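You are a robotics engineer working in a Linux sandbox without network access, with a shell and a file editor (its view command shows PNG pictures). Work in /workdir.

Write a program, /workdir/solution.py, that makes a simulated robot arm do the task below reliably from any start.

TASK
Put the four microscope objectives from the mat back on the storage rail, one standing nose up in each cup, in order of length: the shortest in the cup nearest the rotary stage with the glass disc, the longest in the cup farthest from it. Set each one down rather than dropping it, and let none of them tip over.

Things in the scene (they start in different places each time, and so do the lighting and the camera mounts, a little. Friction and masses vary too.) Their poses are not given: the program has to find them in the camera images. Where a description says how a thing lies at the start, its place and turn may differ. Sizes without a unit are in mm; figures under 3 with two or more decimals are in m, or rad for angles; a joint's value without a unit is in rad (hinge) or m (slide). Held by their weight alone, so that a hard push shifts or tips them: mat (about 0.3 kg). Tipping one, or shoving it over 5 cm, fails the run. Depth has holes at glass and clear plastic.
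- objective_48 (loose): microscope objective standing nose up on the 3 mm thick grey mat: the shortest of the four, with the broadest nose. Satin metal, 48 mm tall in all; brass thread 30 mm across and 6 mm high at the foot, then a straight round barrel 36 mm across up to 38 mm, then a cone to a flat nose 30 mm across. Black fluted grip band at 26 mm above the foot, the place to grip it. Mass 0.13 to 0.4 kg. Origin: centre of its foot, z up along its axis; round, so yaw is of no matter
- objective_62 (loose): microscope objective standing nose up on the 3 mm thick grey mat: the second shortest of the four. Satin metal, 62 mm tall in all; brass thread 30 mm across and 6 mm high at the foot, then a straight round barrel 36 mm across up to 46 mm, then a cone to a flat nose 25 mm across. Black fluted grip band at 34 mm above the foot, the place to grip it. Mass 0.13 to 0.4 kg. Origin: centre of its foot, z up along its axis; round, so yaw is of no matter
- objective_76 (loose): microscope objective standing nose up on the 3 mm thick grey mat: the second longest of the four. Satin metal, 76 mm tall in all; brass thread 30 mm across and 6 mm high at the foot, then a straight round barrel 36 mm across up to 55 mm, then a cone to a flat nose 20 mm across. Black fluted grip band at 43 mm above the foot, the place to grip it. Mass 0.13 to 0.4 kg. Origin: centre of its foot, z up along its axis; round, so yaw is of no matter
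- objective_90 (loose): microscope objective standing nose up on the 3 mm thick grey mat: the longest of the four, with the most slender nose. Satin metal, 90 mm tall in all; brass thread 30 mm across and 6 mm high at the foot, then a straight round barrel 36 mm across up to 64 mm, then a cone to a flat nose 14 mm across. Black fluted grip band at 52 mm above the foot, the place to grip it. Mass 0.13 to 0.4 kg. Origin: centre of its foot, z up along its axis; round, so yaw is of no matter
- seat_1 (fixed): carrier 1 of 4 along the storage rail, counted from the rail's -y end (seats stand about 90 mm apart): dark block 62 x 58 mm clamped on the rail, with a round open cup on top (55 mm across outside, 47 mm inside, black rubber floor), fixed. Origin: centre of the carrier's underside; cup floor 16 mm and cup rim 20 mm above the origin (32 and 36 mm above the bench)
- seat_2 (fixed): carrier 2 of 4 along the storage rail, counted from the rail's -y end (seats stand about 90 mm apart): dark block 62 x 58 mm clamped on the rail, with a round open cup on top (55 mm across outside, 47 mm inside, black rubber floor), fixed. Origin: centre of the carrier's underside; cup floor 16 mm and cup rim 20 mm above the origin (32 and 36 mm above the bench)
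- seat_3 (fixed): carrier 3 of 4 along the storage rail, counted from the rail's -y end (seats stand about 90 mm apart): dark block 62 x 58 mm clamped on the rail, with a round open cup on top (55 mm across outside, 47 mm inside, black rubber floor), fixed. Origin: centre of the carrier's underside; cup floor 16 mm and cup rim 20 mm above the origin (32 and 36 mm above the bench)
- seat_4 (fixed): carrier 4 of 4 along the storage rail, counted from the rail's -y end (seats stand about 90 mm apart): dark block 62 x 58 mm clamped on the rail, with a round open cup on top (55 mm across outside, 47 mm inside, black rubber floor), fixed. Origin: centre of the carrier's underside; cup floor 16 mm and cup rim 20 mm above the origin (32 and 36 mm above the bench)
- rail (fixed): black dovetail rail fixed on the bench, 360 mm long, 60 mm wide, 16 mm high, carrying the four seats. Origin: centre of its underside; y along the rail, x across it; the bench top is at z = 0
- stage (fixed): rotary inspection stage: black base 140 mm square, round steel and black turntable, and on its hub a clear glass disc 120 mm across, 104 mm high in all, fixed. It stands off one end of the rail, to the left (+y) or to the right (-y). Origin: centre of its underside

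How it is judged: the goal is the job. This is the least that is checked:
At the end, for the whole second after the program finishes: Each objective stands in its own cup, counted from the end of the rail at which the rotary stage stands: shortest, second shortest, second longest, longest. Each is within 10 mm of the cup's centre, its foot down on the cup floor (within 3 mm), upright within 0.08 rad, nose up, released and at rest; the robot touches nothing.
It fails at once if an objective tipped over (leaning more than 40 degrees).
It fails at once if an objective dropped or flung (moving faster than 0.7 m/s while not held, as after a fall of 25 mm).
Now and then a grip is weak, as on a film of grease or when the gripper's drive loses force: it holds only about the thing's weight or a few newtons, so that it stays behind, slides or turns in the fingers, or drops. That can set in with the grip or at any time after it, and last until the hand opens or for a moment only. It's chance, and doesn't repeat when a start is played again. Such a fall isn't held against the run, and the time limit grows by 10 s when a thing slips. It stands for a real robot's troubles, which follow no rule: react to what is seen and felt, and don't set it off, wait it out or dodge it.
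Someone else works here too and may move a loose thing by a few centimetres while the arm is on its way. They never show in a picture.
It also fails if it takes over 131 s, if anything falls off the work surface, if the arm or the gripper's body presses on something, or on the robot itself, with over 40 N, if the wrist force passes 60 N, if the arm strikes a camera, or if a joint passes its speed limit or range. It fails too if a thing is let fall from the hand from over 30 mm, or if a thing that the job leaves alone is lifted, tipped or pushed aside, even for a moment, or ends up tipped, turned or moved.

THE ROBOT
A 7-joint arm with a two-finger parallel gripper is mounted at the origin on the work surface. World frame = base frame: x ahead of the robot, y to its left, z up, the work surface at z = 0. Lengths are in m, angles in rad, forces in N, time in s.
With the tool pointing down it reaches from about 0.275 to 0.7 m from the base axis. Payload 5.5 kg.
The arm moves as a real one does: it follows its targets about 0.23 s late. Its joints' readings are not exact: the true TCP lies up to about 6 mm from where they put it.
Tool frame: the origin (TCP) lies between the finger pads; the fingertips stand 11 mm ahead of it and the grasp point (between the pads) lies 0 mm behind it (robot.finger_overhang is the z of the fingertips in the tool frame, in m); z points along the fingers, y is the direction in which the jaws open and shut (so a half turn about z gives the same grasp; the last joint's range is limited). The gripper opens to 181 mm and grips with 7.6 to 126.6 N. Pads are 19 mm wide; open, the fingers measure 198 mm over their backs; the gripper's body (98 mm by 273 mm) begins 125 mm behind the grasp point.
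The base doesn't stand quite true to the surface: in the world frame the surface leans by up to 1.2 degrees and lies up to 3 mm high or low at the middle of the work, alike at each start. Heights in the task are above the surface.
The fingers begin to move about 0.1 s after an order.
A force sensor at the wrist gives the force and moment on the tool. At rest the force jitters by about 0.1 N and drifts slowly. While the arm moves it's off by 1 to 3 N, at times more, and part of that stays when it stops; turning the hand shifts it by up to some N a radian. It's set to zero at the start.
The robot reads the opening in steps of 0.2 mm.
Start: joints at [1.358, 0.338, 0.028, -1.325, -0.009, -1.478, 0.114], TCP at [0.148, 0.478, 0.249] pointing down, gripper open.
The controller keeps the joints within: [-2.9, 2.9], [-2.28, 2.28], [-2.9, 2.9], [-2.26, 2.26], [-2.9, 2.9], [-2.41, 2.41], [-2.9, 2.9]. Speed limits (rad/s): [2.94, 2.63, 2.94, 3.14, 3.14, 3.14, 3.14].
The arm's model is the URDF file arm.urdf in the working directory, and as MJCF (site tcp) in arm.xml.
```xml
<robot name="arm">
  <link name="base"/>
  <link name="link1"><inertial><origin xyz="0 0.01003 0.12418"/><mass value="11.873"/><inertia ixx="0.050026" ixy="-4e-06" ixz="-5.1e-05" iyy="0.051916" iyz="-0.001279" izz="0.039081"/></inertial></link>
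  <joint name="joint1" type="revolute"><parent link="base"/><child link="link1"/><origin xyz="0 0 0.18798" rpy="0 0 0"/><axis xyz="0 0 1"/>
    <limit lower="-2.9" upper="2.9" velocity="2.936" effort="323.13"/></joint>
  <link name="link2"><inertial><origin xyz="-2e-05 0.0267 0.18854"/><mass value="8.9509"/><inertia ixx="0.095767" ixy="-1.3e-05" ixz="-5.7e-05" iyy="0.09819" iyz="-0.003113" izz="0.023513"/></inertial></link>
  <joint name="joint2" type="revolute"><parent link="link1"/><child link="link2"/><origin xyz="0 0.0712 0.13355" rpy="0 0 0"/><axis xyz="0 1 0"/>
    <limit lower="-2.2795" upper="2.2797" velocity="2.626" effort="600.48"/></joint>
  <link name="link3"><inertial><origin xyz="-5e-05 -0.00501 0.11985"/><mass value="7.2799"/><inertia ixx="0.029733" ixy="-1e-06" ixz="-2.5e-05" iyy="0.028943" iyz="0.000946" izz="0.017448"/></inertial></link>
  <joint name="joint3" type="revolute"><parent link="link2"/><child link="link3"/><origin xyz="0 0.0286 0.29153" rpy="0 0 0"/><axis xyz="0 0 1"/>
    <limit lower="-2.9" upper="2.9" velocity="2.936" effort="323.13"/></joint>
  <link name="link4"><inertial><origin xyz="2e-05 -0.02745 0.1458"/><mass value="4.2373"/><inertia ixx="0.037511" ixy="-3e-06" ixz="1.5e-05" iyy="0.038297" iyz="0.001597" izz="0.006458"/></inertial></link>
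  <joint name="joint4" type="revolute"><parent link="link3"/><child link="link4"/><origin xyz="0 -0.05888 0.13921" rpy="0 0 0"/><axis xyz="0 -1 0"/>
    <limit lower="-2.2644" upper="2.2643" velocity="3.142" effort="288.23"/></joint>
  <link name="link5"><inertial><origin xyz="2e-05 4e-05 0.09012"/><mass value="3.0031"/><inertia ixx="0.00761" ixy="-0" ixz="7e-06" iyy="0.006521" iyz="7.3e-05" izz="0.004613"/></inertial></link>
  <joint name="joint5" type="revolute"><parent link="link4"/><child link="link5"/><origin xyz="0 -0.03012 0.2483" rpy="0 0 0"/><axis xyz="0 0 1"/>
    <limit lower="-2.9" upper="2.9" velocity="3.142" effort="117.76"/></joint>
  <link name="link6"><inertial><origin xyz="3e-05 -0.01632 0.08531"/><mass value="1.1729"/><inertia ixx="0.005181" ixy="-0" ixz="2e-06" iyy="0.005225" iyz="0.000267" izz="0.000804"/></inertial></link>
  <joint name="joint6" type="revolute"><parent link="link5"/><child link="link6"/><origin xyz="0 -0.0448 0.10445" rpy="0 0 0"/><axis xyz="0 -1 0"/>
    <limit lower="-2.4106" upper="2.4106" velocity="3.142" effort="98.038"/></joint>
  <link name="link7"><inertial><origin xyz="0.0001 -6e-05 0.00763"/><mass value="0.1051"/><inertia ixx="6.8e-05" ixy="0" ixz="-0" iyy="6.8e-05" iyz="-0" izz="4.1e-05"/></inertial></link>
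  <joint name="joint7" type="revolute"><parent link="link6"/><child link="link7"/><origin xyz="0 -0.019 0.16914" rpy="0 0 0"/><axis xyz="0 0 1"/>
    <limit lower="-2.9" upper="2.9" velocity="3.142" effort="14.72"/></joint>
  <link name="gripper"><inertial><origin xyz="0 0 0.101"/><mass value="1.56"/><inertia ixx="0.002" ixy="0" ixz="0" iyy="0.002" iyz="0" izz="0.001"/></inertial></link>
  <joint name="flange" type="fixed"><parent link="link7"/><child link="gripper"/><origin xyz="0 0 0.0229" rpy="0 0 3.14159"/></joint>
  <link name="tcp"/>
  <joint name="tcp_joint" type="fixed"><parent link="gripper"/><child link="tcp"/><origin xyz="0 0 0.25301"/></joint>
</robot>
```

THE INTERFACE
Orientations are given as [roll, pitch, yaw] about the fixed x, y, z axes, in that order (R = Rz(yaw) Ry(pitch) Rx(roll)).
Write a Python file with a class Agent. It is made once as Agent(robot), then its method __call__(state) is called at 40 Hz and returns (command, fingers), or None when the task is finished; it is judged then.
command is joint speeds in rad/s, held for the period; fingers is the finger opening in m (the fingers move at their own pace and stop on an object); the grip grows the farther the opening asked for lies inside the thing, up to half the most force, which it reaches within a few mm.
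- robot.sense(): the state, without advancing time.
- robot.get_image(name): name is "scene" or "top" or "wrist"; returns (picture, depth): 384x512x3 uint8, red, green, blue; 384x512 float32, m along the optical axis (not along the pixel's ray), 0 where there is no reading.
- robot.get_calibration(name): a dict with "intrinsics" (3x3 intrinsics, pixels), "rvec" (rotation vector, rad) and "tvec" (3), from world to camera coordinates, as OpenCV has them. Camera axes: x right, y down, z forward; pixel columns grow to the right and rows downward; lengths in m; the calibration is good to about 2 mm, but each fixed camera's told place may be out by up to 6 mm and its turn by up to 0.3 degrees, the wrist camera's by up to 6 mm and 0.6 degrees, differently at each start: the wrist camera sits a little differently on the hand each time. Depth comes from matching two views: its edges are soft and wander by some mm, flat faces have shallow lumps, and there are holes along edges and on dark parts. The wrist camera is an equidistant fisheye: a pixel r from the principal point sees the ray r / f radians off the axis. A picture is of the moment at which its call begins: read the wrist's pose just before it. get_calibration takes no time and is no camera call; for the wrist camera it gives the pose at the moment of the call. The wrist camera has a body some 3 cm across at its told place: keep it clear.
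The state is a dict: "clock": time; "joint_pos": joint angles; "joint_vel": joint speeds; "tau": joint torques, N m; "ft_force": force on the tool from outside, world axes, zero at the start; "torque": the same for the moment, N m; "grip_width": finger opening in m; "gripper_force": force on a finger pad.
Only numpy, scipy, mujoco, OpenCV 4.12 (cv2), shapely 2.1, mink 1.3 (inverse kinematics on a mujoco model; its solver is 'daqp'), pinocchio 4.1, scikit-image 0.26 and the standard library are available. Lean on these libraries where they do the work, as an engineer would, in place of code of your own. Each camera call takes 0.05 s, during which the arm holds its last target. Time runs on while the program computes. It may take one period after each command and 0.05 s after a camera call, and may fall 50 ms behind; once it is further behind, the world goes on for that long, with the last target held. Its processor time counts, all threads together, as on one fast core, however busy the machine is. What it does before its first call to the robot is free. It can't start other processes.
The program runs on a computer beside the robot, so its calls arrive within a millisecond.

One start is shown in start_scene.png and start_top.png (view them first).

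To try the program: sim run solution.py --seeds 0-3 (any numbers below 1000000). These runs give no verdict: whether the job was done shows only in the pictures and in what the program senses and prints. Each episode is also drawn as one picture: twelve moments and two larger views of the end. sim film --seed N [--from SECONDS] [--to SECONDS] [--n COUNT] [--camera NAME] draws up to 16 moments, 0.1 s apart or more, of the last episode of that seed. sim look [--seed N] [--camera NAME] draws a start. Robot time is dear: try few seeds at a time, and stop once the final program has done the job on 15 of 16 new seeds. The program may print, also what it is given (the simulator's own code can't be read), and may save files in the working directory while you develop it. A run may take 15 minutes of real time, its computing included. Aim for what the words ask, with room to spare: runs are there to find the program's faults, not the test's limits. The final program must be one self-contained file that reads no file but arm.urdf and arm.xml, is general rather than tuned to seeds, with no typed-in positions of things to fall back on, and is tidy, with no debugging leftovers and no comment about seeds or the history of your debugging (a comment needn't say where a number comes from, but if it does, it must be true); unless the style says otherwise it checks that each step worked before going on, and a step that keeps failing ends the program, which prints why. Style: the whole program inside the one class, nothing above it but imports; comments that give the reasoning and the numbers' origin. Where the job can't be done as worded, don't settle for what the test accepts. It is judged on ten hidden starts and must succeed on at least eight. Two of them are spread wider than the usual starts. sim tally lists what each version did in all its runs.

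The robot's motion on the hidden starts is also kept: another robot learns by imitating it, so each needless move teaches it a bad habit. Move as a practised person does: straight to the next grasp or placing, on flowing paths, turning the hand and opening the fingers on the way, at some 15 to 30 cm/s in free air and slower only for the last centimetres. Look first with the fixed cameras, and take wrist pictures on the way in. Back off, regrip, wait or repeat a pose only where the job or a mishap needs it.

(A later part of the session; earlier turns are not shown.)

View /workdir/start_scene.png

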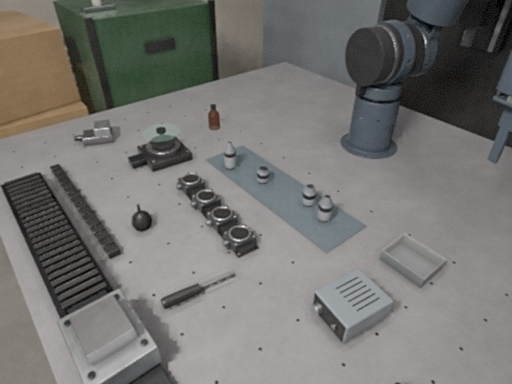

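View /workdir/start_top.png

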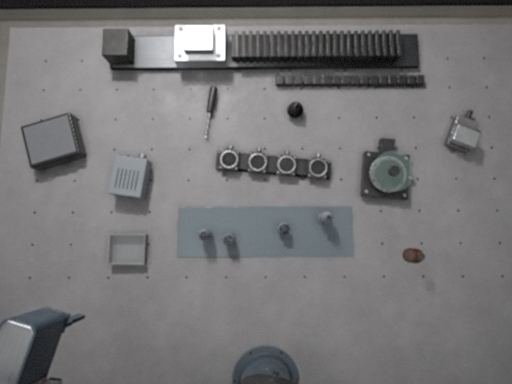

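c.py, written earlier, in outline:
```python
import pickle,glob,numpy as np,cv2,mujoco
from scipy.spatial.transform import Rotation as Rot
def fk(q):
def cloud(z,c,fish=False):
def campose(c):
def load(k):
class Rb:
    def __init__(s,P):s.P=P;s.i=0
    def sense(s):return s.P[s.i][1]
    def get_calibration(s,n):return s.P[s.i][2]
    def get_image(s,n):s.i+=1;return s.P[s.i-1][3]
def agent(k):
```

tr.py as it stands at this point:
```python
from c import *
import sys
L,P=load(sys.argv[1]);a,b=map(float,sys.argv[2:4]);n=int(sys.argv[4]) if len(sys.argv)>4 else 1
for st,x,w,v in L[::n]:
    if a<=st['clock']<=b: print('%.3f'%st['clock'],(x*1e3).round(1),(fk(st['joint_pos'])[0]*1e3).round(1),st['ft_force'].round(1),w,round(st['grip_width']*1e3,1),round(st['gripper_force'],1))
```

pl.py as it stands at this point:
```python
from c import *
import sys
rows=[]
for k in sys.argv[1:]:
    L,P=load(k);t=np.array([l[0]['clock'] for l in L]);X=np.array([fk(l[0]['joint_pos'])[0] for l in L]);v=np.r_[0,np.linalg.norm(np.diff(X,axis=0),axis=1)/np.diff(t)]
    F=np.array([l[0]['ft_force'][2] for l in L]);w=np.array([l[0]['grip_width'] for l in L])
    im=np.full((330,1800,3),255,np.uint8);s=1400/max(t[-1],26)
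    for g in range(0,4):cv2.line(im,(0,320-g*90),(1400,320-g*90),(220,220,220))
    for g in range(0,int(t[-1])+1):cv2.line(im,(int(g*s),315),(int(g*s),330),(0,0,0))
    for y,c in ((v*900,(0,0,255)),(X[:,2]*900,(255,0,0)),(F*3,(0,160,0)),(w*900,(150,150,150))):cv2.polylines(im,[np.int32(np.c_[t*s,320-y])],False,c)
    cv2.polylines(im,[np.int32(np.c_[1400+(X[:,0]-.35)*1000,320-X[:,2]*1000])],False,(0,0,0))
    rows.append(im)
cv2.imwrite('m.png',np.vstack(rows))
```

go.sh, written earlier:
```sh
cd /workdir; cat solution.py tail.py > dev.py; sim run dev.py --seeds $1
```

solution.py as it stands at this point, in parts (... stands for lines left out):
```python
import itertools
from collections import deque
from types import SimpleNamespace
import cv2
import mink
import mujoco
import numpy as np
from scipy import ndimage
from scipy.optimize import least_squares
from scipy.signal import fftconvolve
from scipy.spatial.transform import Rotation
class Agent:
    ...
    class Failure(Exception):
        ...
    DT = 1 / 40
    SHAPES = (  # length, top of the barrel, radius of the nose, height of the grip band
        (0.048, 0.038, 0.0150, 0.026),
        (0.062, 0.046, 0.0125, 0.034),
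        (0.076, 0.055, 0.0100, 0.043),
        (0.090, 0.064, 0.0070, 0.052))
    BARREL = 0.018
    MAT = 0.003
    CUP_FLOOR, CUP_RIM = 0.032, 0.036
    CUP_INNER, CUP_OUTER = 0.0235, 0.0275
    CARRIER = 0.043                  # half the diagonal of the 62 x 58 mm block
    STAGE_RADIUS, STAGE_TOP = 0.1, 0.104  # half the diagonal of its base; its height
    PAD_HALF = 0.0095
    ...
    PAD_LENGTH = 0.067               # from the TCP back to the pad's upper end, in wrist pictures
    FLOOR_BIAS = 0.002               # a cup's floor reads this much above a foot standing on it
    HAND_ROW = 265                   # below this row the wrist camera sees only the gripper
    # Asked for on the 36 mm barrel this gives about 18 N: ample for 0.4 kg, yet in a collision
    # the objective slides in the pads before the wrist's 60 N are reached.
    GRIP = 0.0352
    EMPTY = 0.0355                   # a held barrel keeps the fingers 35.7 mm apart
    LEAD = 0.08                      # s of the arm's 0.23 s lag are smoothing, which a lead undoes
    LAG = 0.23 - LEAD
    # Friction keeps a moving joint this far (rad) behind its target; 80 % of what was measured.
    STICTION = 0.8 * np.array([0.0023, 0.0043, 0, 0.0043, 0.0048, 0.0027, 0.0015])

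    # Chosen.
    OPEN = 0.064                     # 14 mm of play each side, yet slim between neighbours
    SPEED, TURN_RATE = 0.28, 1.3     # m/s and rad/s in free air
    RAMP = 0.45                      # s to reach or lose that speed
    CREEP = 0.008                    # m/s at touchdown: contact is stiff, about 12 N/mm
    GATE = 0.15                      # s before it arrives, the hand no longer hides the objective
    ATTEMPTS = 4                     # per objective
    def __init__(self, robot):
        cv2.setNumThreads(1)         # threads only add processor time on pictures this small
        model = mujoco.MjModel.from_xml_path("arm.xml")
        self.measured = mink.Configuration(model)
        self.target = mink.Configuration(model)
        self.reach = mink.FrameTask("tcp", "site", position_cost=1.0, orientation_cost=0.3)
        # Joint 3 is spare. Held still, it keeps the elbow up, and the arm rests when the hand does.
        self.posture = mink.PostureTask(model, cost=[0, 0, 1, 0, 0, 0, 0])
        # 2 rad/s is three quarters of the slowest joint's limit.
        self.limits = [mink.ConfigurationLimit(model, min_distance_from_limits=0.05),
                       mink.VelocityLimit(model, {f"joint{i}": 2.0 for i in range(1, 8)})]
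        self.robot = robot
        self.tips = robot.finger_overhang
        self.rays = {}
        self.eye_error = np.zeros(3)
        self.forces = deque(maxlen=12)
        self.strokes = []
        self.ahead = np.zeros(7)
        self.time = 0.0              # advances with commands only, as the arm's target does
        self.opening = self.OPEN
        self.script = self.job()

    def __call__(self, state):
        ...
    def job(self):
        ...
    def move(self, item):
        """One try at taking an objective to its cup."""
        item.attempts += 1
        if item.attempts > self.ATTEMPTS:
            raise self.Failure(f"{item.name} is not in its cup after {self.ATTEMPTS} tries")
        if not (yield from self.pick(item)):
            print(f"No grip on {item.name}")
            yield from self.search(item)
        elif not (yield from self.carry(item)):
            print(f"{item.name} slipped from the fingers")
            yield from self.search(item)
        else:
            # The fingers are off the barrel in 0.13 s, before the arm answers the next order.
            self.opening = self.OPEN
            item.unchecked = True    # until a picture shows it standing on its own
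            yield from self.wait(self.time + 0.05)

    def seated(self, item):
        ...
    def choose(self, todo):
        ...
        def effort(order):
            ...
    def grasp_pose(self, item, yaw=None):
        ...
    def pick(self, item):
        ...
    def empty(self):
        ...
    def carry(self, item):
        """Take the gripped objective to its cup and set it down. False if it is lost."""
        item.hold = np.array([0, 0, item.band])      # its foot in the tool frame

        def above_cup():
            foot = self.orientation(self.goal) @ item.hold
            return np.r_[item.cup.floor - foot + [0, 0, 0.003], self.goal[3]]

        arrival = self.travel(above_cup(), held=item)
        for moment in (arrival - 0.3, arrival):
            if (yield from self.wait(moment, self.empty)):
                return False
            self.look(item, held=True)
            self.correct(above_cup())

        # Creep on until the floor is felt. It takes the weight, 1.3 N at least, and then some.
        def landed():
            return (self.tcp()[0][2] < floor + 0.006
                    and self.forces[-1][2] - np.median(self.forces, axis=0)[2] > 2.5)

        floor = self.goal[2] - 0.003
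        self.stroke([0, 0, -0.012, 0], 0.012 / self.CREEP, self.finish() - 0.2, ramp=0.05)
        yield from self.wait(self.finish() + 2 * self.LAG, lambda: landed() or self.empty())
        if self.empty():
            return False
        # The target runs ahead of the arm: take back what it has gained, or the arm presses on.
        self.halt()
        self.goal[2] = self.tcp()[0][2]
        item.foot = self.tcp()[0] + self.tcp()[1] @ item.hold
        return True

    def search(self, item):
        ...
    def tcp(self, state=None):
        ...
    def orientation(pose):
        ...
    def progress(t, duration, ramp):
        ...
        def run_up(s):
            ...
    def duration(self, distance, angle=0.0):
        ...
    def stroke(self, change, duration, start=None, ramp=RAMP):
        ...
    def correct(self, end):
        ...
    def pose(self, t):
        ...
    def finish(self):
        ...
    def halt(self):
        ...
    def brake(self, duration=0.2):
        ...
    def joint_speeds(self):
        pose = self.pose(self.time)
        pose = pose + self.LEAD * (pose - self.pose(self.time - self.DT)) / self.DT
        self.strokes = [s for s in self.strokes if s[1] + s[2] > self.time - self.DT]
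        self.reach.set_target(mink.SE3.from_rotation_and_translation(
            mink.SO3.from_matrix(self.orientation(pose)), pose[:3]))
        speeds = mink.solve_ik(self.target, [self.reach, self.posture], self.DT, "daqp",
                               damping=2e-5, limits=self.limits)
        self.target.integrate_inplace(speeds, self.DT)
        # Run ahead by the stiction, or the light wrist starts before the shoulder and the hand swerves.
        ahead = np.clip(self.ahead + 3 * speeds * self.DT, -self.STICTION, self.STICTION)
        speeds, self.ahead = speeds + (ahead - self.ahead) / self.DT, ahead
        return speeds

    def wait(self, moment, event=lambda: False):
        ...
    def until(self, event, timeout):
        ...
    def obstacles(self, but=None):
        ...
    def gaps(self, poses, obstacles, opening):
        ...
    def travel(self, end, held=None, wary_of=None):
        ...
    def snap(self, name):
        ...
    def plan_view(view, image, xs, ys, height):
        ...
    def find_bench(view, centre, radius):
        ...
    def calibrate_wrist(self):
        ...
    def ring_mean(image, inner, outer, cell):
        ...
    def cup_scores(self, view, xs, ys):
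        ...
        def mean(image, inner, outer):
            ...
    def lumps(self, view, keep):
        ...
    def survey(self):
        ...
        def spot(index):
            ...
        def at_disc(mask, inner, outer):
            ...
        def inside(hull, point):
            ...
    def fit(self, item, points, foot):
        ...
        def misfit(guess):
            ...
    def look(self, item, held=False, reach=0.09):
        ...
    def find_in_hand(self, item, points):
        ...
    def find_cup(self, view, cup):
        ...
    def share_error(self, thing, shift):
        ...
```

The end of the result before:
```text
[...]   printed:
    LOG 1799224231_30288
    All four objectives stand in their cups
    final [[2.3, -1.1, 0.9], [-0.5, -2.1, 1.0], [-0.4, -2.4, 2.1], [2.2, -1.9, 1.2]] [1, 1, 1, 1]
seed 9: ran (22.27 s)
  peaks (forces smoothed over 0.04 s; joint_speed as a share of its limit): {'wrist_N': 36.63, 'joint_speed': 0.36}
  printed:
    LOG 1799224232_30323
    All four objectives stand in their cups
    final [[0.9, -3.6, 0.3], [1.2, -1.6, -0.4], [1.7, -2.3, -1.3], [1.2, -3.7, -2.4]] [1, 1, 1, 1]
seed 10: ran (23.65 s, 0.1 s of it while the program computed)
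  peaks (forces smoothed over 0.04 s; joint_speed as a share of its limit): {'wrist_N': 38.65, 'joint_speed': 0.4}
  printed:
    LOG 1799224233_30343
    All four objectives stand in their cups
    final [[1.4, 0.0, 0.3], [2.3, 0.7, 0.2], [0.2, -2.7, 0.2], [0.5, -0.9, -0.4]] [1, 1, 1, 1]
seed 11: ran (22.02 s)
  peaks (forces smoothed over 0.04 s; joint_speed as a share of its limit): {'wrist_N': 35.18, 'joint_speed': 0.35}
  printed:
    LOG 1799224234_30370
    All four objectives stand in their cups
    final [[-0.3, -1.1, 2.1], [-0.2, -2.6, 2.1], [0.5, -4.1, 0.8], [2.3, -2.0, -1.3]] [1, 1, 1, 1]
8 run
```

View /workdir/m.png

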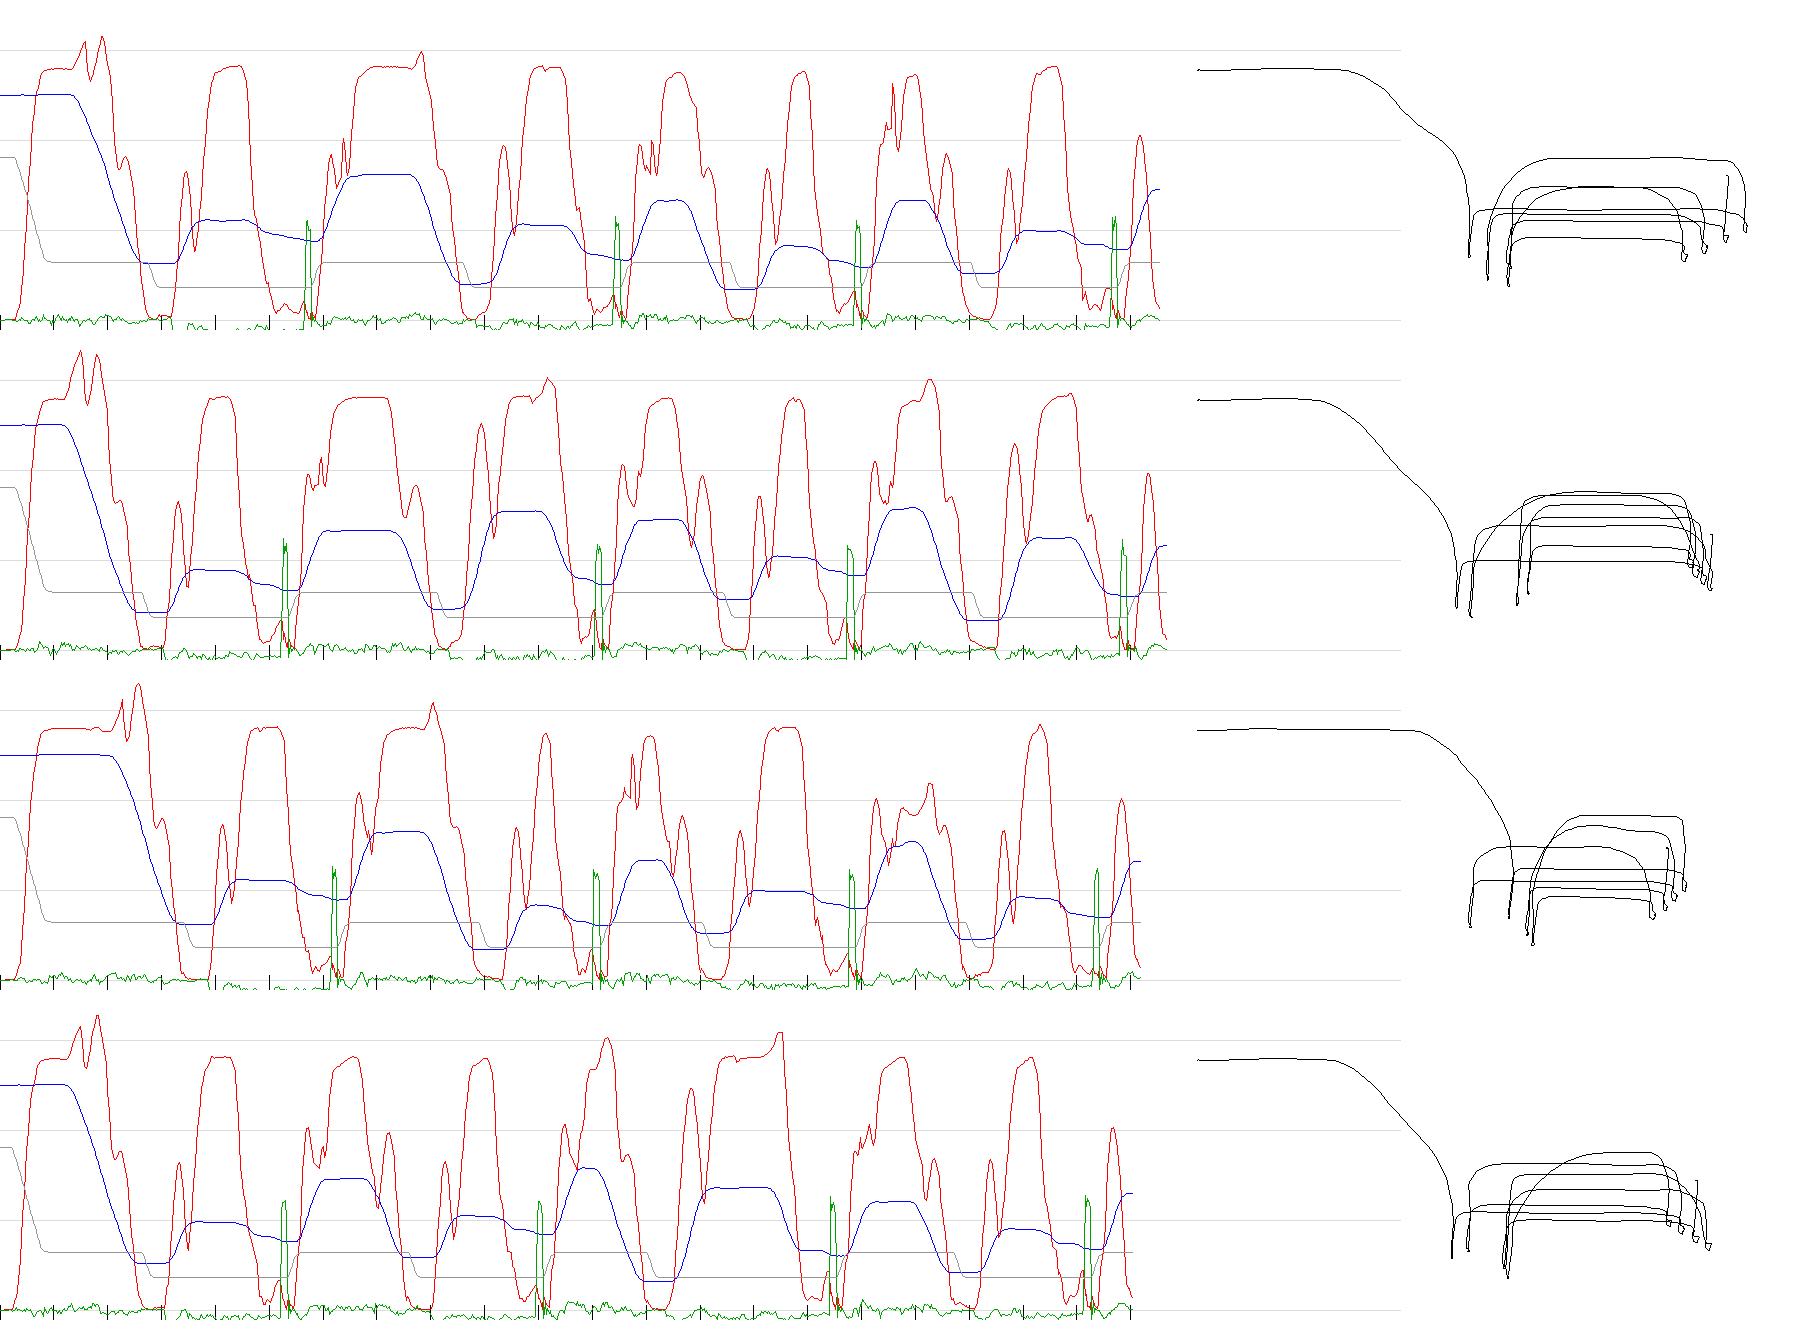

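```bash
cd /workdir; cat > scan.py <<'E'
from c import *
import re
for f in sorted(glob.glob('logs/*.pkl')):
    k=f[5:-4];L,P=load(k);txt=open(f[:-3]+'txt').read()
    g=np.array([l[0]['gripper_force'] for l in L]);o=np.array([l[2] for l in L]);t=np.array([l[0]['clock'] for l in L]);F=np.array([l[0]['ft_force'] for l in L])
    held=np.convolve(o<.04,np.ones(24))[:len(o)]==24
    weak=t[held&(g<14)]
    holds=[];big=[]
    for line in txt.split('\n'):
        if 'PICK' in line: band={'48':26,'62':34,'76':43,'90':52}[line.split('_')[1][:2]]
        m=re.search(r'hold \[(.*?)\]',line)
        if m:h=np.array(m[1].split(),float);holds.append((round(h[0],1),round(h[2]-band,1)) if 'True' in line else (99,99))
        for m in re.finditer(r' (48|62|76|90) \[(.*?)\]',line):
            if np.linalg.norm(np.array(m[2].split(),float))>15:big.append((line[:5],m[0]))
    h=np.array(holds);print(k,'F',np.linalg.norm(F,axis=1).max().round(1),'weak',weak[[0,-1]] if len(weak) else '', 'hold',h.min(0),h.max(0),big)
E
python scan.py; cat logs/*25842.txt; python tr.py 25842 4.4 6.2
```

```text
1799224166_25837 F 34.9 weak  hold [0.2 0.5] [1.5 2.1] []
1799224166_25838 F 37.3 weak  hold [ 0.1 -0.1] [1.5 1.4] []
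1799224166_25840 F 38.0 weak  hold [-1.2  1. ] [1.8 1.5] []
1799224166_25842 F 38.4 weak  hold [-1.6  1.3] [0.  2.1] []
1799224231_30288 F 37.8 weak  hold [-1.9  1.2] [1.9 1.8] []
1799224232_30323 F 41.3 weak  hold [-0.   1.3] [1.  2.2] []
1799224233_30343 F 42.1 weak  hold [-1.9  1. ] [-0.2  1.9] []
1799224234_30370 F 39.5 weak  hold [-3.   1.3] [-1.6  2.8] []
0.00 PICK objective_76 [395.9 157.    4.9]
1.40  pic 2 53ms True tcp [309.8 271.9 236.4] CUP [6.1 2.8 1.6] inf 48 [6.1 2.8 1.6] 62 [6.1 2.8 1.6] 76 [6.1 2.8 1.6] 90 [6.1 2.8 1.6]
1.90  pic 3 58ms True tcp [388.8 178.6 148.6] CUP [-3.  -4.  -2.2] 0.28 48 [-2.5  0.5  1.1] 62 [-2.5  0.5  1.1] 76 [-0.4 -0.5  0.4] 90 [-2.5  0.5  1.1]
2.30  pic 4 43ms True tcp [402.6 159.2  75.2] CUP [1.  0.  0.1] 0.26 62 [-0.8  0.4 -0.2] 76 [-0.4  0.7  0.2]
2.90  picked True yaw 0.45 err [ 1.  -1.8  1.8]
4.30  pic 5 35ms True tcp [581.7  74.   97.1] hold [ 0.  -0.  44.8] CUP [-1.  -2.  -0.4] 0.06
4.65  pic 6 35ms True tcp [630.4  46.   88.6] hold [-0.1 -0.  44.8]
5.22  carried True foot-cup [ 0.5 -0.7  0.2] F [-1.4, 2.7, 32.9]
5.28 PICK objective_90 [415.  -86.8   5.3]
5.83  pic 7 72ms False tcp [629.2  40.7 123.8] 76 [ 0.  -0.3  0.1]
6.83  pic 8 97ms True tcp [435.5 -77.8 144. ] CUP [-1.  -6.  -4.9] 0.19 48 [-1.7 -5.3 -0.6] 62 [-1.3 -1.8 -1.7] 76 [ 0.2  1.4 -2. ] 90 [ 3.1 -6.2 -1.3]
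7.25  pic 9 49ms True tcp [420.  -91.4  86.3] 48 [ 0.3 -0.  -0.3] 62 [ 0.2 -0.1 -0.1] 76 [ 0.4 -0.3  0.2] 90 [0.1 1.  0.2]
7.85  picked True yaw -0.24 err [ 1.3 -1.6  2. ]
9.07  pic 10 64ms True tcp [564.5 -55.8 104.2] hold [-1.4 -0.  54.1] CUP [-1.   0.   0.7] 0.06
9.43  pic 11 32ms True tcp [617.5 -41.7  96.1] hold [-1.4 -0.  53.7]
9.97  carried True foot-cup [ 0.3 -3.   1. ] F [-3.2, 2.6, 30.2]
10.03 PICK objective_48 [ 458.1 -146.5    3.8]
10.57  pic 12 89ms False tcp [617.1 -43.5 133.3] CUP [ 2. -1. -5.] 0.27 76 [-1.6 -1.   0.8] 90 [-0.8 -0.2  0. ]
11.35  pic 13 50ms True tcp [ 481.4 -134.3  118.8] 48 [-0.8 -2.2  0. ] 62 [-1.6  0.2 -0.7] 76 [ 0.5  0.6 -1.2] 90 [ 0.3  0.8 -1.6]
11.70  pic 14 54ms True tcp [ 461.4 -146.3   56.1] 48 [0.5 1.9 0.1] 62 [ 1.2 -0.4  0.1]
12.28  picked True yaw 0.17 err [ 0.3 -1.6  1.3]
14.45  pic 15 53ms True tcp [635.  178.9 121.7] hold [-0.5  0.  27.3] CUP [0.  0.  1.3] 0.05
14.80  pic 16 47ms True tcp [655.  223.8  69.2] hold [-0.5  0.  27.4]
15.43  carried True foot-cup [ 2.4 -2.2  1.1] F [-3.9, 4.5, 37.7]
15.47 PICK objective_62 [451.6  56.    4. ]
16.02  pic 17 50ms False tcp [653.  220.7 106.4] 48 [-0.1 -0.2  0.3]
17.00  pic 18 53ms True tcp [471.8  70.3 116.7] CUP [3. 0. 1.] 0.18 48 [-0.7  0.5 -1.7] 62 [ 1.7 -0.1  1.7] 76 [0.7 0.3 1.9] 90 [1.3 0.5 1.3]
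17.38  pic 19 49ms True tcp [456.1  58.5  67.4] 62 [-0.   1.1  0.1] 76 [ 0.6  0.7 -4.6] 90 [0.7 0.2 0.7]
17.98  picked True yaw 0.17 err [ 1.7 -1.3  1.7]
19.20  pic 20 46ms True tcp [593.9 111.   89.2] hold [-1.4 -0.  35.7] CUP [-1.  -1.   0.5] 0.06
19.55  pic 21 43ms True tcp [644.1 130.5  79.9] hold [-1.6 -0.  35.7]
20.15  carried True foot-cup [ 1.9 -2.2  0.7] F [-2.0, 5.1, 38.0]
20.23 SEARCH objective_62
21.02  pic 22 43ms True tcp [645.4 132.8 129.4] 48 [ 0.3 -1.3  0.7] 62 [-0.4 -0.9  0.3]
21.02  found foot-cup [ 1.6 -3.   1.1]
4.400 [623.3  50.5  94.7 453.8] [604.7  62.4  96.4] [ 2.4 -2.1 -2.2] 0.0352 35.6 17.7
4.425 [626.   49.   94.1 453.8] [609.4  59.9  96. ] [ 3.7 -2.  -1.8] 0.0352 35.6 17.7
4.450 [628.2  47.8  93.1 453.8] [613.4  57.7  95.4] [ 2.7  0.1 -3.3] 0.0352 35.6 17.7
4.475 [629.8  46.7  91.7 453.8] [616.8  55.7  94.9] [ 2.1 -0.4 -3.4] 0.0352 35.6 17.7
4.500 [630.9  45.9  89.9 453.8] [619.8  53.9  94.4] [ 0.2 -0.5 -3.1] 0.0352 35.6 17.7
4.525 [631.7  45.2  87.9 453.8] [622.6  52.3  94. ] [-0.2 -0.2 -2.3] 0.0352 35.6 17.7
4.550 [632.1  44.7  85.8 453.8] [625.2  50.8  93.5] [ 1.2 -0.5 -1.8] 0.0352 35.6 17.7
4.575 [632.2  44.3  83.9 453.8] [627.5  49.6  92.7] [ 0.9  0.2 -1.2] 0.0352 35.6 17.7
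4.600 [632.2  44.1  82.2 453.8] [629.3  48.4  91.6] [ 1.1 -0.1 -1.7] 0.0352 35.6 17.7
4.625 [632.1  44.   81.  453.8] [630.3  47.2  90.3] [ 1.5 -0.1 -1.4] 0.0352 35.6 17.7
4.650 [632.1  43.9  80.1 453.8] [630.4  46.   88.6] [ 1.7 -0.2 -2.3] 0.0352 35.6 17.7
4.725 [632.   43.8  79.5 453.8] [630.8  44.   84.3] [-0.5 -1.2 -3.3] 0.0352 35.6 17.7
4.750 [632.1  43.8  79.1 453.8] [632.1  44.   83.7] [ 0.6 -0.1 -3.1] 0.0352 35.6 17.7
4.775 [632.1  43.8  78.9 453.8] [633.2  44.   83.2] [ 0.9 -0.  -2.8] 0.0352 35.6 17.7
4.800 [632.1  43.8  78.7 453.8] [633.8  44.   82.8] [ 0.6  0.3 -1.9] 0.0352 35.6 17.7
4.825 [632.1  43.8  78.5 453.8] [634.   44.   82.4] [ 0.3 -0.1 -2.1] 0.0352 35.6 17.7
4.850 [632.1  43.8  78.3 453.8] [633.8  43.9  82.1] [-0.1 -0.  -2.9] 0.0352 35.6 17.7
4.875 [632.1  43.8  78.1 453.8] [633.7  43.8  81.9] [-0.5 -0.2 -2.6] 0.0352 35.6 17.7
4.900 [632.1  43.8  77.9 453.8] [633.7  43.8  81.7] [-0.5 -0.4 -2.5] 0.0352 35.6 17.7
4.925 [632.1  43.8  77.7 453.8] [633.8  43.8  81.6] [-0.3 -0.4 -2.2] 0.0352 35.6 17.7
4.950 [632.1  43.8  77.5 453.8] [634.1  43.8  81.6] [ 0.  -0.3 -2.2] 0.0352 35.6 17.7
4.975 [632.1  43.8  77.2 453.8] [634.3  43.8  81.5] [ 0.3 -0.1 -1.9] 0.0352 35.6 17.7
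5.000 [632.1  43.8  77.  453.8] [634.5  43.8  81.4] [ 0.3 -0.1 -1.8] 0.0352 35.6 17.7
5.025 [632.1  43.8  76.8 453.8] [634.6  43.7  81.2] [ 0.4 -0.  -1.9] 0.0352 35.6 17.7
5.050 [632.1  43.8  76.6 453.8] [634.5  43.7  80.9] [ 0.1 -0.1 -2.2] 0.0352 35.6 17.7
5.075 [632.1  43.8  76.4 453.8] [634.3  43.6  80.6] [ 0.2  0.2 -1.4] 0.0352 35.6 17.7
5.100 [632.1  43.8  76.2 453.8] [634.   43.6  80.1] [-0.   0.4 -1.8] 0.0352 35.6 17.7
5.125 [632.1  43.8  76.  453.8] [633.7  43.5  79.5] [ 0.1  0.2 -2. ] 0.0352 35.6 17.7
5.150 [632.1  43.8  75.8 453.8] [633.3  43.4  78.8] [ 0.1 -0.7 -2.5] 0.0352 35.6 17.7
5.175 [632.1  43.8  75.6 453.8] [633.   43.4  78.1] [ 0.2 -0.9 -2.7] 0.0352 35.6 17.7
5.200 [632.1  43.8  75.4 453.8] [632.7  43.3  77.3] [-0.2 -0.4 -2.5] 0.0352 35.6 17.7
5.225 [632.1  43.8  76.8 453.8] [632.5  43.3  76.8] [-1.4  2.7 32.9] 0.064 35.6 17.8
5.250 [632.1  43.8  76.8 453.8] [632.5  43.3  76.4] [-0.8  4.4 35.8] 0.064 35.6 17.9
5.275 [632.1  43.8  76.8 453.8] [632.5  43.3  76.2] [-4.   4.3 36. ] 0.064 35.6 18.0
5.300 [632.1  43.8  77.  453.8] [632.5  43.3  76.1] [-3.4  4.3 36.5] 0.064 35.6 17.9
5.325 [632.1  43.8  77.4 453.8] [632.5  43.3  76.1] [-2.5  4.  30.1] 0.064 35.6 18.0
5.350 [632.1  43.8  78.3 453.8] [632.3  43.2  75.9] [-2.  -0.9 -2.8] 0.064 37.1 0.0
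5.375 [632.1  43.8  79.6 453.8] [632.5  43.2  76. ] [ 0.5 -0.3  1.7] 0.064 40.3 0.0
5.400 [632.1  43.8  81.5 453.8] [632.4  43.2  75.9] [-0.5 -0.4 -1.1] 0.064 44.4 0.0
5.425 [632.1  43.8  84.1 453.8] [632.4  43.2  76. ] [0.3 0.1 0.5] 0.064 49.1 0.0
5.450 [632.1  43.8  87.2 453.8] [632.4  43.2  75.9] [-0.2 -0.1 -0.3] 0.064 54.1 0.0
5.475 [632.1  43.8  90.9 453.8] [632.2  43.2  76. ] [1.7 0.6 0.2] 0.064 58.1 0.0
5.500 [632.1  43.8  95.1 453.8] [631.3  43.   76. ] [ 0.2  0.  -1.5] 0.064 60.5 0.0
5.525 [632.1  43.8  99.7 453.8] [630.   42.8  76.6] [-0.4  0.5 -1. ] 0.064 62.0 0.0
5.550 [632.1  43.8 104.6 453.7] [629.1  42.6  77.8] [-1.4 -0.1 -2.6] 0.064 62.8 0.0
5.575 [632.   43.8 109.6 453.4] [628.6  42.5  80. ] [-0.8  0.  -3. ] 0.064 63.3 0.0
5.600 [631.7  43.6 114.7 452.5] [628.6  42.4  83. ] [-0.5 -0.4 -3.7] 0.064 63.5 0.0
5.625 [631.2  43.3 119.6 450.7] [629.1  42.4  86.8] [-0.  -0.7 -2.4] 0.064 63.7 0.0
5.650 [630.3  42.7 124.3 447.9] [629.8  42.4  91.2] [-0.2 -0.7 -2. ] 0.064 63.8 0.0
5.675 [629.   42.  128.6 443.8] [630.4  42.4  96. ] [ 0.5 -1.  -1.4] 0.064 63.8 0.0
5.700 [627.3  40.9 132.3 438.2] [631.   42.4 101. ] [ 1.  -0.9 -1.9] 0.064 64.0 0.0
5.725 [625.   39.6 135.6 431. ] [631.4  42.4 106.1] [-0.3  0.4 -0. ] 0.064 64.0 0.0
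5.750 [622.3  37.9 138.2 422.2] [631.4  42.3 111. ] [0.3 0.5 0.9] 0.064 64.0 0.0
5.775 [619.   36.  140.2 411.8] [631.1  42.  115.7] [-0.4  0.2  1.1] 0.064 64.0 0.0
5.800 [615.3  33.7 141.6 399.6] [630.4  41.5 119.9] [-0.1  0.4  1.1] 0.064 64.0 0.0
5.825 [611.   31.1 142.5 385.9] [629.2  40.7 123.8] [-0.8 -0.4  1.3] 0.064 64.0 0.0
5.900 [606.3  28.3 143.  370.7] [626.6  38.  135.2] [1.3 0.7 1.7] 0.064 64.0 0.0
5.925 [601.2  25.2 143.2 354.3] [624.6  36.5 138.1] [ 0.8 -0.5  0.1] 0.064 64.0 0.0
5.950 [595.7  21.9 143.3 336.7] [621.7  34.7 140.6] [-0.3 -0.5  0.7] 0.064 64.0 0.0
5.975 [590.   18.5 143.3 318.4] [618.1  32.8 142.5] [ 0.5 -0.8  1.6] 0.064 64.0 0.0
6.000 [584.1  14.9 143.3 299.4] [614.3  30.9 143.9] [-0.1 -0.3  1.4] 0.064 64.0 0.0
6.025 [578.1  11.3 143.3 280.2] [610.7  28.8 144.8] [0.4 0.3 1.4] 0.064 64.0 0.0
6.050 [572.1   7.7 143.3 260.9] [607.   26.6 145.2] [ 0.8  1.  -0.2] 0.064 64.0 0.0
6.075 [566.1   4.1 143.3 241.6] [602.9  24.2 145.3] [ 1.3 -0.1  0.1] 0.064 64.0 0.0
6.100 [560.1   0.5 143.3 222.3] [598.3  21.4 145.1] [ 0.8 -0.5  0.9] 0.064 64.0 0.0
6.125 [554.1  -3.1 143.3 203. ] [593.2  18.5 144.9] [ 0.4  0.3 -1.4] 0.064 64.0 0.0
6.150 [548.1  -6.7 143.3 183.7] [587.8  15.3 144.7] [ 0.6  0.6 -0.5] 0.064 64.0 0.0
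6.175 [542.2 -10.3 143.3 164.5] [582.2  12.  144.6] [ 0.2  0.9 -0.5] 0.064 64.0 0.0
6.200 [536.2 -13.9 143.3 145.2] [576.4   8.5 144.6] [0.6 1.  0.2] 0.064 64.0 0.0
```

```bash
cd /workdir; python - <<'E'
s=open('solution.py').read()
def rep(a,b):
    global s
    assert s.count(a)==1,(a,s.count(a)); s=s.replace(a,b)
def between(a,b,new):
    global s
    i=s.index(a); j=s.index(b,i) if b else len(s); s=s[:i]+new+s[j:]
rep("        pose = pose + self.LEAD * (pose - self.pose(self.time - self.DT)) / self.DT\n","")
between("        # Run ahead by","    def wait",'''        # Run ahead by the lead, and by the stiction: otherwise the light wrist starts before the
        # shoulder and the hand swerves. A joint takes up its stiction within 2 to 3 mrad.
        self.stiction = np.clip(self.stiction + 3 * speeds * self.DT, -self.STICTION, self.STICTION)
        before, self.ahead = self.ahead, self.LEAD * speeds + self.stiction
        return speeds + (self.ahead - before) / self.DT

''')
rep("self.ahead = np.zeros(7)","self.ahead = self.stiction = np.zeros(7)")
rep("LEAD = 0.08 ","LEAD = 0.07 ")
rep("self.goal[2] = self.tcp()[0][2]","self.stroke([0, 0, self.tcp()[0][2] - self.goal[2], 0], 0.1)")
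rep("yield from self.wait(self.time + 0.05)","yield from self.wait(self.finish())")
open('solution.py','w').write(s)
E
mv logs/* old; sh go.sh 12-15 | grep -v drawn; python scan.py; K=$(ls logs/*.pkl | head -4 | sed 's/.*_//;s/.pkl//'); python pl.py $K; python tr.py $(echo $K | cut -d' ' -f1) 4.4 6.5 2; grep -h "picked\|carried" logs/*.txt
```

View /workdir/m.png

```text
seed 12: ran (22.79 s, 0.07 s of it while the program computed)
  peaks (forces smoothed over 0.04 s; joint_speed as a share of its limit): {'wrist_N': 32.34, 'joint_speed': 0.52}
  printed:
    LOG 1799224385_11754
    All four objectives stand in their cups
    final [[0.9, 0.3, -0.3], [0.5, -1.9, 0.3], [0.0, -1.1, 0.5], [1.1, -2.2, -0.1]] [1, 1, 1, 1]
seed 13: ran (21.6 s)
  peaks (forces smoothed over 0.04 s; joint_speed as a share of its limit): {'wrist_N': 35.29, 'joint_speed': 0.31}
  printed:
    LOG 1799224385_11758
    All four objectives stand in their cups
    final [[0.6, -2.8, 0.1], [1.1, -1.5, -0.1], [0.1, -0.3, 0.5], [-1.2, -1.1, 0.8]] [1, 1, 1, 1]
seed 14: ran (22.85 s, 0.07 s of it while the program computed)
  peaks (forces smoothed over 0.04 s; joint_speed as a share of its limit): {'wrist_N': 31.57, 'joint_speed': 0.48}
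  printed:
    LOG 1799224386_11756
    All four objectives stand in their cups
    final [[0.6, -3.9, 0.2], [-0.1, -1.8, 0.2], [-0.3, -2.4, -0.0], [-0.6, -1.1, -0.2]] [1, 1, 1, 1]
seed 15: ran (22.37 s)
  peaks (forces smoothed over 0.04 s; joint_speed as a share of its limit): {'wrist_N': 29.44, 'joint_speed': 0.44}
  printed:
    LOG 1799224386_11761
    All four objectives stand in their cups
    final [[0.3, -2.7, 1.0], [1.5, 0.4, 0.6], [-0.1, 1.2, 0.5], [-0.8, -1.0, -0.2]] [1, 1, 1, 1]
4 run
1799224385_11754 F 35.4 weak  hold [-0.3 -0.7] [ 1.6 -0.5] []
1799224385_11758 F 38.6 weak  hold [-0.5 -1. ] [ 0.8 -0.3] []
1799224386_11756 F 36.3 weak  hold [-0.3 -0.8] [ 2.  -0.5] []
1799224386_11761 F 32.2 weak  hold [-0.9 -1.3] [ 1.1 -0.5] []
4.467 [574.1   3.9  87.1 209.4] [555.   20.4 102.5] [ 0.8 -0.2  0.4] 0.0352 35.6 18.3
4.517 [579.   -0.3  79.4 209.4] [562.8  12.9  97. ] [ 1.7 -1.5 -0.6] 0.0352 35.6 18.3
4.567 [582.4  -3.3  72.4 209.4] [567.6   6.8  91. ] [ 0.6 -0.8 -1.3] 0.0352 35.6 18.2
4.617 [584.4  -5.1  66.8 209.4] [571.3   2.   85. ] [-0.8 -0.7 -1.6] 0.0352 35.6 18.2
4.667 [585.5  -5.9  63.  209.4] [575.5  -1.7  79. ] [ 0.2 -0.5 -2.5] 0.0352 35.6 18.2
4.717 [585.8  -6.3  61.  209.4] [579.3  -4.5  73.2] [ 0.6 -1.  -2.7] 0.0352 35.6 18.3
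4.817 [586.   -6.4  60.1 209.4] [583.1  -7.5  63.9] [-0.2 -0.6 -3.2] 0.0352 35.6 18.2
4.867 [586.   -6.4  59.6 209.4] [584.   -7.9  61.3] [-0.5 -0.1 -2.6] 0.0352 35.6 18.2
4.917 [586.   -6.4  59.2 209.4] [584.9  -8.1  60. ] [-0.2  0.2 -2.4] 0.0352 35.6 18.2
4.967 [586.   -6.4  58.8 209.4] [585.7  -8.1  59.6] [-0.5  0.1 -1.5] 0.0352 35.6 18.2
5.017 [586.   -6.4  58.4 209.4] [586.4  -8.1  59.6] [-0.1  0.4 -1.5] 0.0352 35.6 18.2
5.067 [586.   -6.4  58.  209.4] [587.   -8.2  59.6] [-0.5  0.1 -1.5] 0.0352 35.6 18.2
5.117 [586.   -6.4  57.6 209.4] [587.4  -8.2  59.5] [-0.7 -0.1 -1.5] 0.0352 35.6 18.2
5.167 [586.   -6.4  57.2 209.4] [587.8  -8.2  59.1] [-0.7  0.7 -1.4] 0.0352 35.6 18.2
5.217 [586.   -6.4  56.8 209.4] [588.   -8.2  58.6] [-0.7  0.4 -1.5] 0.0352 35.6 18.2
5.267 [586.   -6.4  56.3 209.4] [588.1  -8.2  57.9] [ 0.5  0.5 -1. ] 0.0352 35.6 18.2
5.317 [586.   -6.4  56.2 209.4] [587.9  -8.3  57.2] [-1.1  4.1 30. ] 0.064 35.6 18.1
5.367 [586.   -6.4  57.1 209.4] [587.9  -8.2  57. ] [-3.6  5.  31.8] 0.064 35.6 18.1
5.417 [586.   -6.4  57.2 209.4] [587.9  -8.2  57. ] [-2.8  5.3 33.7] 0.064 35.6 18.2
5.467 [586.   -6.4  57.8 209.4] [587.7  -8.3  56.8] [-0.1  0.5  1.3] 0.064 40.3 0.0
5.517 [586.   -6.4  59.8 209.4] [587.6  -8.5  56.7] [0.2 0.2 0.8] 0.064 49.1 0.0
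5.567 [586.   -6.4  63.9 209.4] [587.6  -8.6  56.7] [-0.2  0.3  0.4] 0.064 58.1 0.0
5.617 [586.   -6.4  70.4 209.5] [587.3  -8.7  56.7] [ 0.7  0.1 -0.4] 0.064 62.0 0.0
5.667 [585.8  -6.7  79.2 211.6] [584.9  -9.   57.1] [ 0.1 -0.2 -2.3] 0.064 63.3 0.0
5.717 [584.8  -7.8  89.7 219.4] [582.2  -9.3  59.6] [-1.5 -0.  -2.9] 0.064 63.7 0.0
5.767 [582.8 -10.  100.9 235.7] [581.7  -9.6  65.5] [-1.1  1.  -2.2] 0.064 63.8 0.0
5.817 [579.4 -13.8 112.1 262.6] [582.8 -10.   74.3] [-0.2  0.9 -0.6] 0.064 64.0 0.0
5.867 [574.6 -19.1 122.  300.7] [583.3 -11.   84.7] [ 1.3 -0.2  0.9] 0.064 64.0 0.0
5.917 [568.5 -25.9 130.  349.4] [582.5 -13.   95.6] [0.7 1.2 0.6] 0.064 64.0 0.0
5.967 [561.4 -33.8 135.6 406.6] [580.1 -16.1 106.2] [1.4 0.8 0.8] 0.064 64.0 0.0
6.067 [553.5 -42.6 138.8 469.5] [574.1 -25.5 125.9] [0.2 0.8 2.5] 0.064 64.0 0.0
6.117 [545.4 -51.8 139.9 534.4] [570.2 -31.2 133.4] [-0.4 -0.9  3.3] 0.064 64.0 0.0
6.167 [537.2 -61.1 139.6 599.4] [565.1 -37.  138.1] [-0.3  1.   2.6] 0.064 64.0 0.0
6.217 [529.1 -70.4 139.  664.4] [558.  -43.7 140.5] [0.1 2.2 3. ] 0.064 64.0 0.0
6.267 [521.  -79.6 138.5 729.4] [549.3 -51.2 141.4] [-2.1  2.2  1.3] 0.064 64.0 0.0
6.317 [512.8 -88.8 138.2 794.4] [541.7 -59.5 141.3] [-1.3  0.3 -0.4] 0.064 64.0 0.0
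6.367 [504.7 -97.9 138.1 859.4] [533.9 -68.2 140.9] [ 0.1 -0.7 -1. ] 0.064 64.0 0.0
6.417 [ 496.6 -106.9  138.1  924.4] [526.  -77.1 140.5] [-0.4 -0.3 -1.9] 0.064 64.0 0.0
6.467 [ 488.7 -115.7  138.   987.4] [518.  -86.2 140.3] [ 0.7  0.4 -0.4] 0.064 64.0 0.0
2.94  picked True yaw 0.21 err [ 0.1 -2.1 -0.8]
5.32  carried True foot-cup [ 1.9 -1.9 -0. ] F [-1.1, 4.1, 30.0]
7.79  picked True yaw 1.19 err [-0.8 -0.9 -1. ]
10.82  carried True foot-cup [ 0.2 -1.2 -0.3] F [-0.6, 0.1, 3.1]
13.99  picked True yaw 1.19 err [-0.9 -1.1 -0.9]
16.39  carried True foot-cup [-0.1 -0.6  0.1] F [-2.2, 1.3, 15.8]
18.67  picked True yaw 0.45 err [-0.2 -1.3 -1. ]
20.49  carried True foot-cup [ 0.1 -2.2  0. ] F [-2.7, 2.8, 20.6]
3.05  picked True yaw -0.28 err [-0.2 -1.3 -1.3]
5.70  carried True foot-cup [-0.9 -2.2 -1.1] F [-0.0, 4.2, 20.7]
7.95  picked True yaw 0.03 err [-1.  -0.3 -1.2]
9.82  carried True foot-cup [-0.5 -0.9 -0.2] F [-0.3, 0.3, 11.3]
12.30  picked True yaw 0.07 err [-0.8  0.  -1. ]
14.97  carried True foot-cup [ 0.1 -1.   0.2] F [-2.2, 1.5, 23.9]
17.40  picked True yaw 0.07 err [-0.6 -0.5 -0.8]
19.30  carried True foot-cup [ 0.1 -0.5 -0.4] F [0.5, 1.3, 19.0]
3.40  picked True yaw 1.12 err [-0.7 -2.4 -1. ]
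5.38  carried True foot-cup [ 0.5 -2.5 -0. ] F [-0.8, 1.1, 16.6]
8.00  picked True yaw 0.07 err [-0.1 -1.5 -0.9]
10.85  carried True foot-cup [-1.1 -2.2 -0.7] F [-0.6, 4.0, 17.6]
13.53  picked True yaw 0.07 err [-1.  -0.3 -1. ]
16.02  carried True foot-cup [-0.3 -1.  -0.5] F [-0.9, 1.2, 17.5]
18.48  picked True yaw 0.07 err [-0.7 -0.5 -0.9]
20.52  carried True foot-cup [-0.7 -2.  -0.5] F [-1.2, 2.6, 17.2]
2.85  picked True yaw -0.21 err [ 0.5 -2.2 -1.1]
5.92  carried True foot-cup [-0.5 -2.3  0.1] F [1.0, 1.9, 19.2]
8.32  picked True yaw -0.21 err [-1.4 -1.5 -1.1]
10.45  carried True foot-cup [ 0.3 -0.5  0.5] F [-1.2, 2.5, 21.6]
13.05  picked True yaw -0.21 err [-0.6 -0.4 -0.8]
15.35  carried True foot-cup [ 1.6 -0.7  0.8] F [-2.5, 1.1, 16.7]
17.95  picked True yaw -0.21 err [-0.4 -0.6 -0.9]
20.12  carried True foot-cup [-0.2 -2.4  0.7] F [-1.5, 1.0, 14.0]
```

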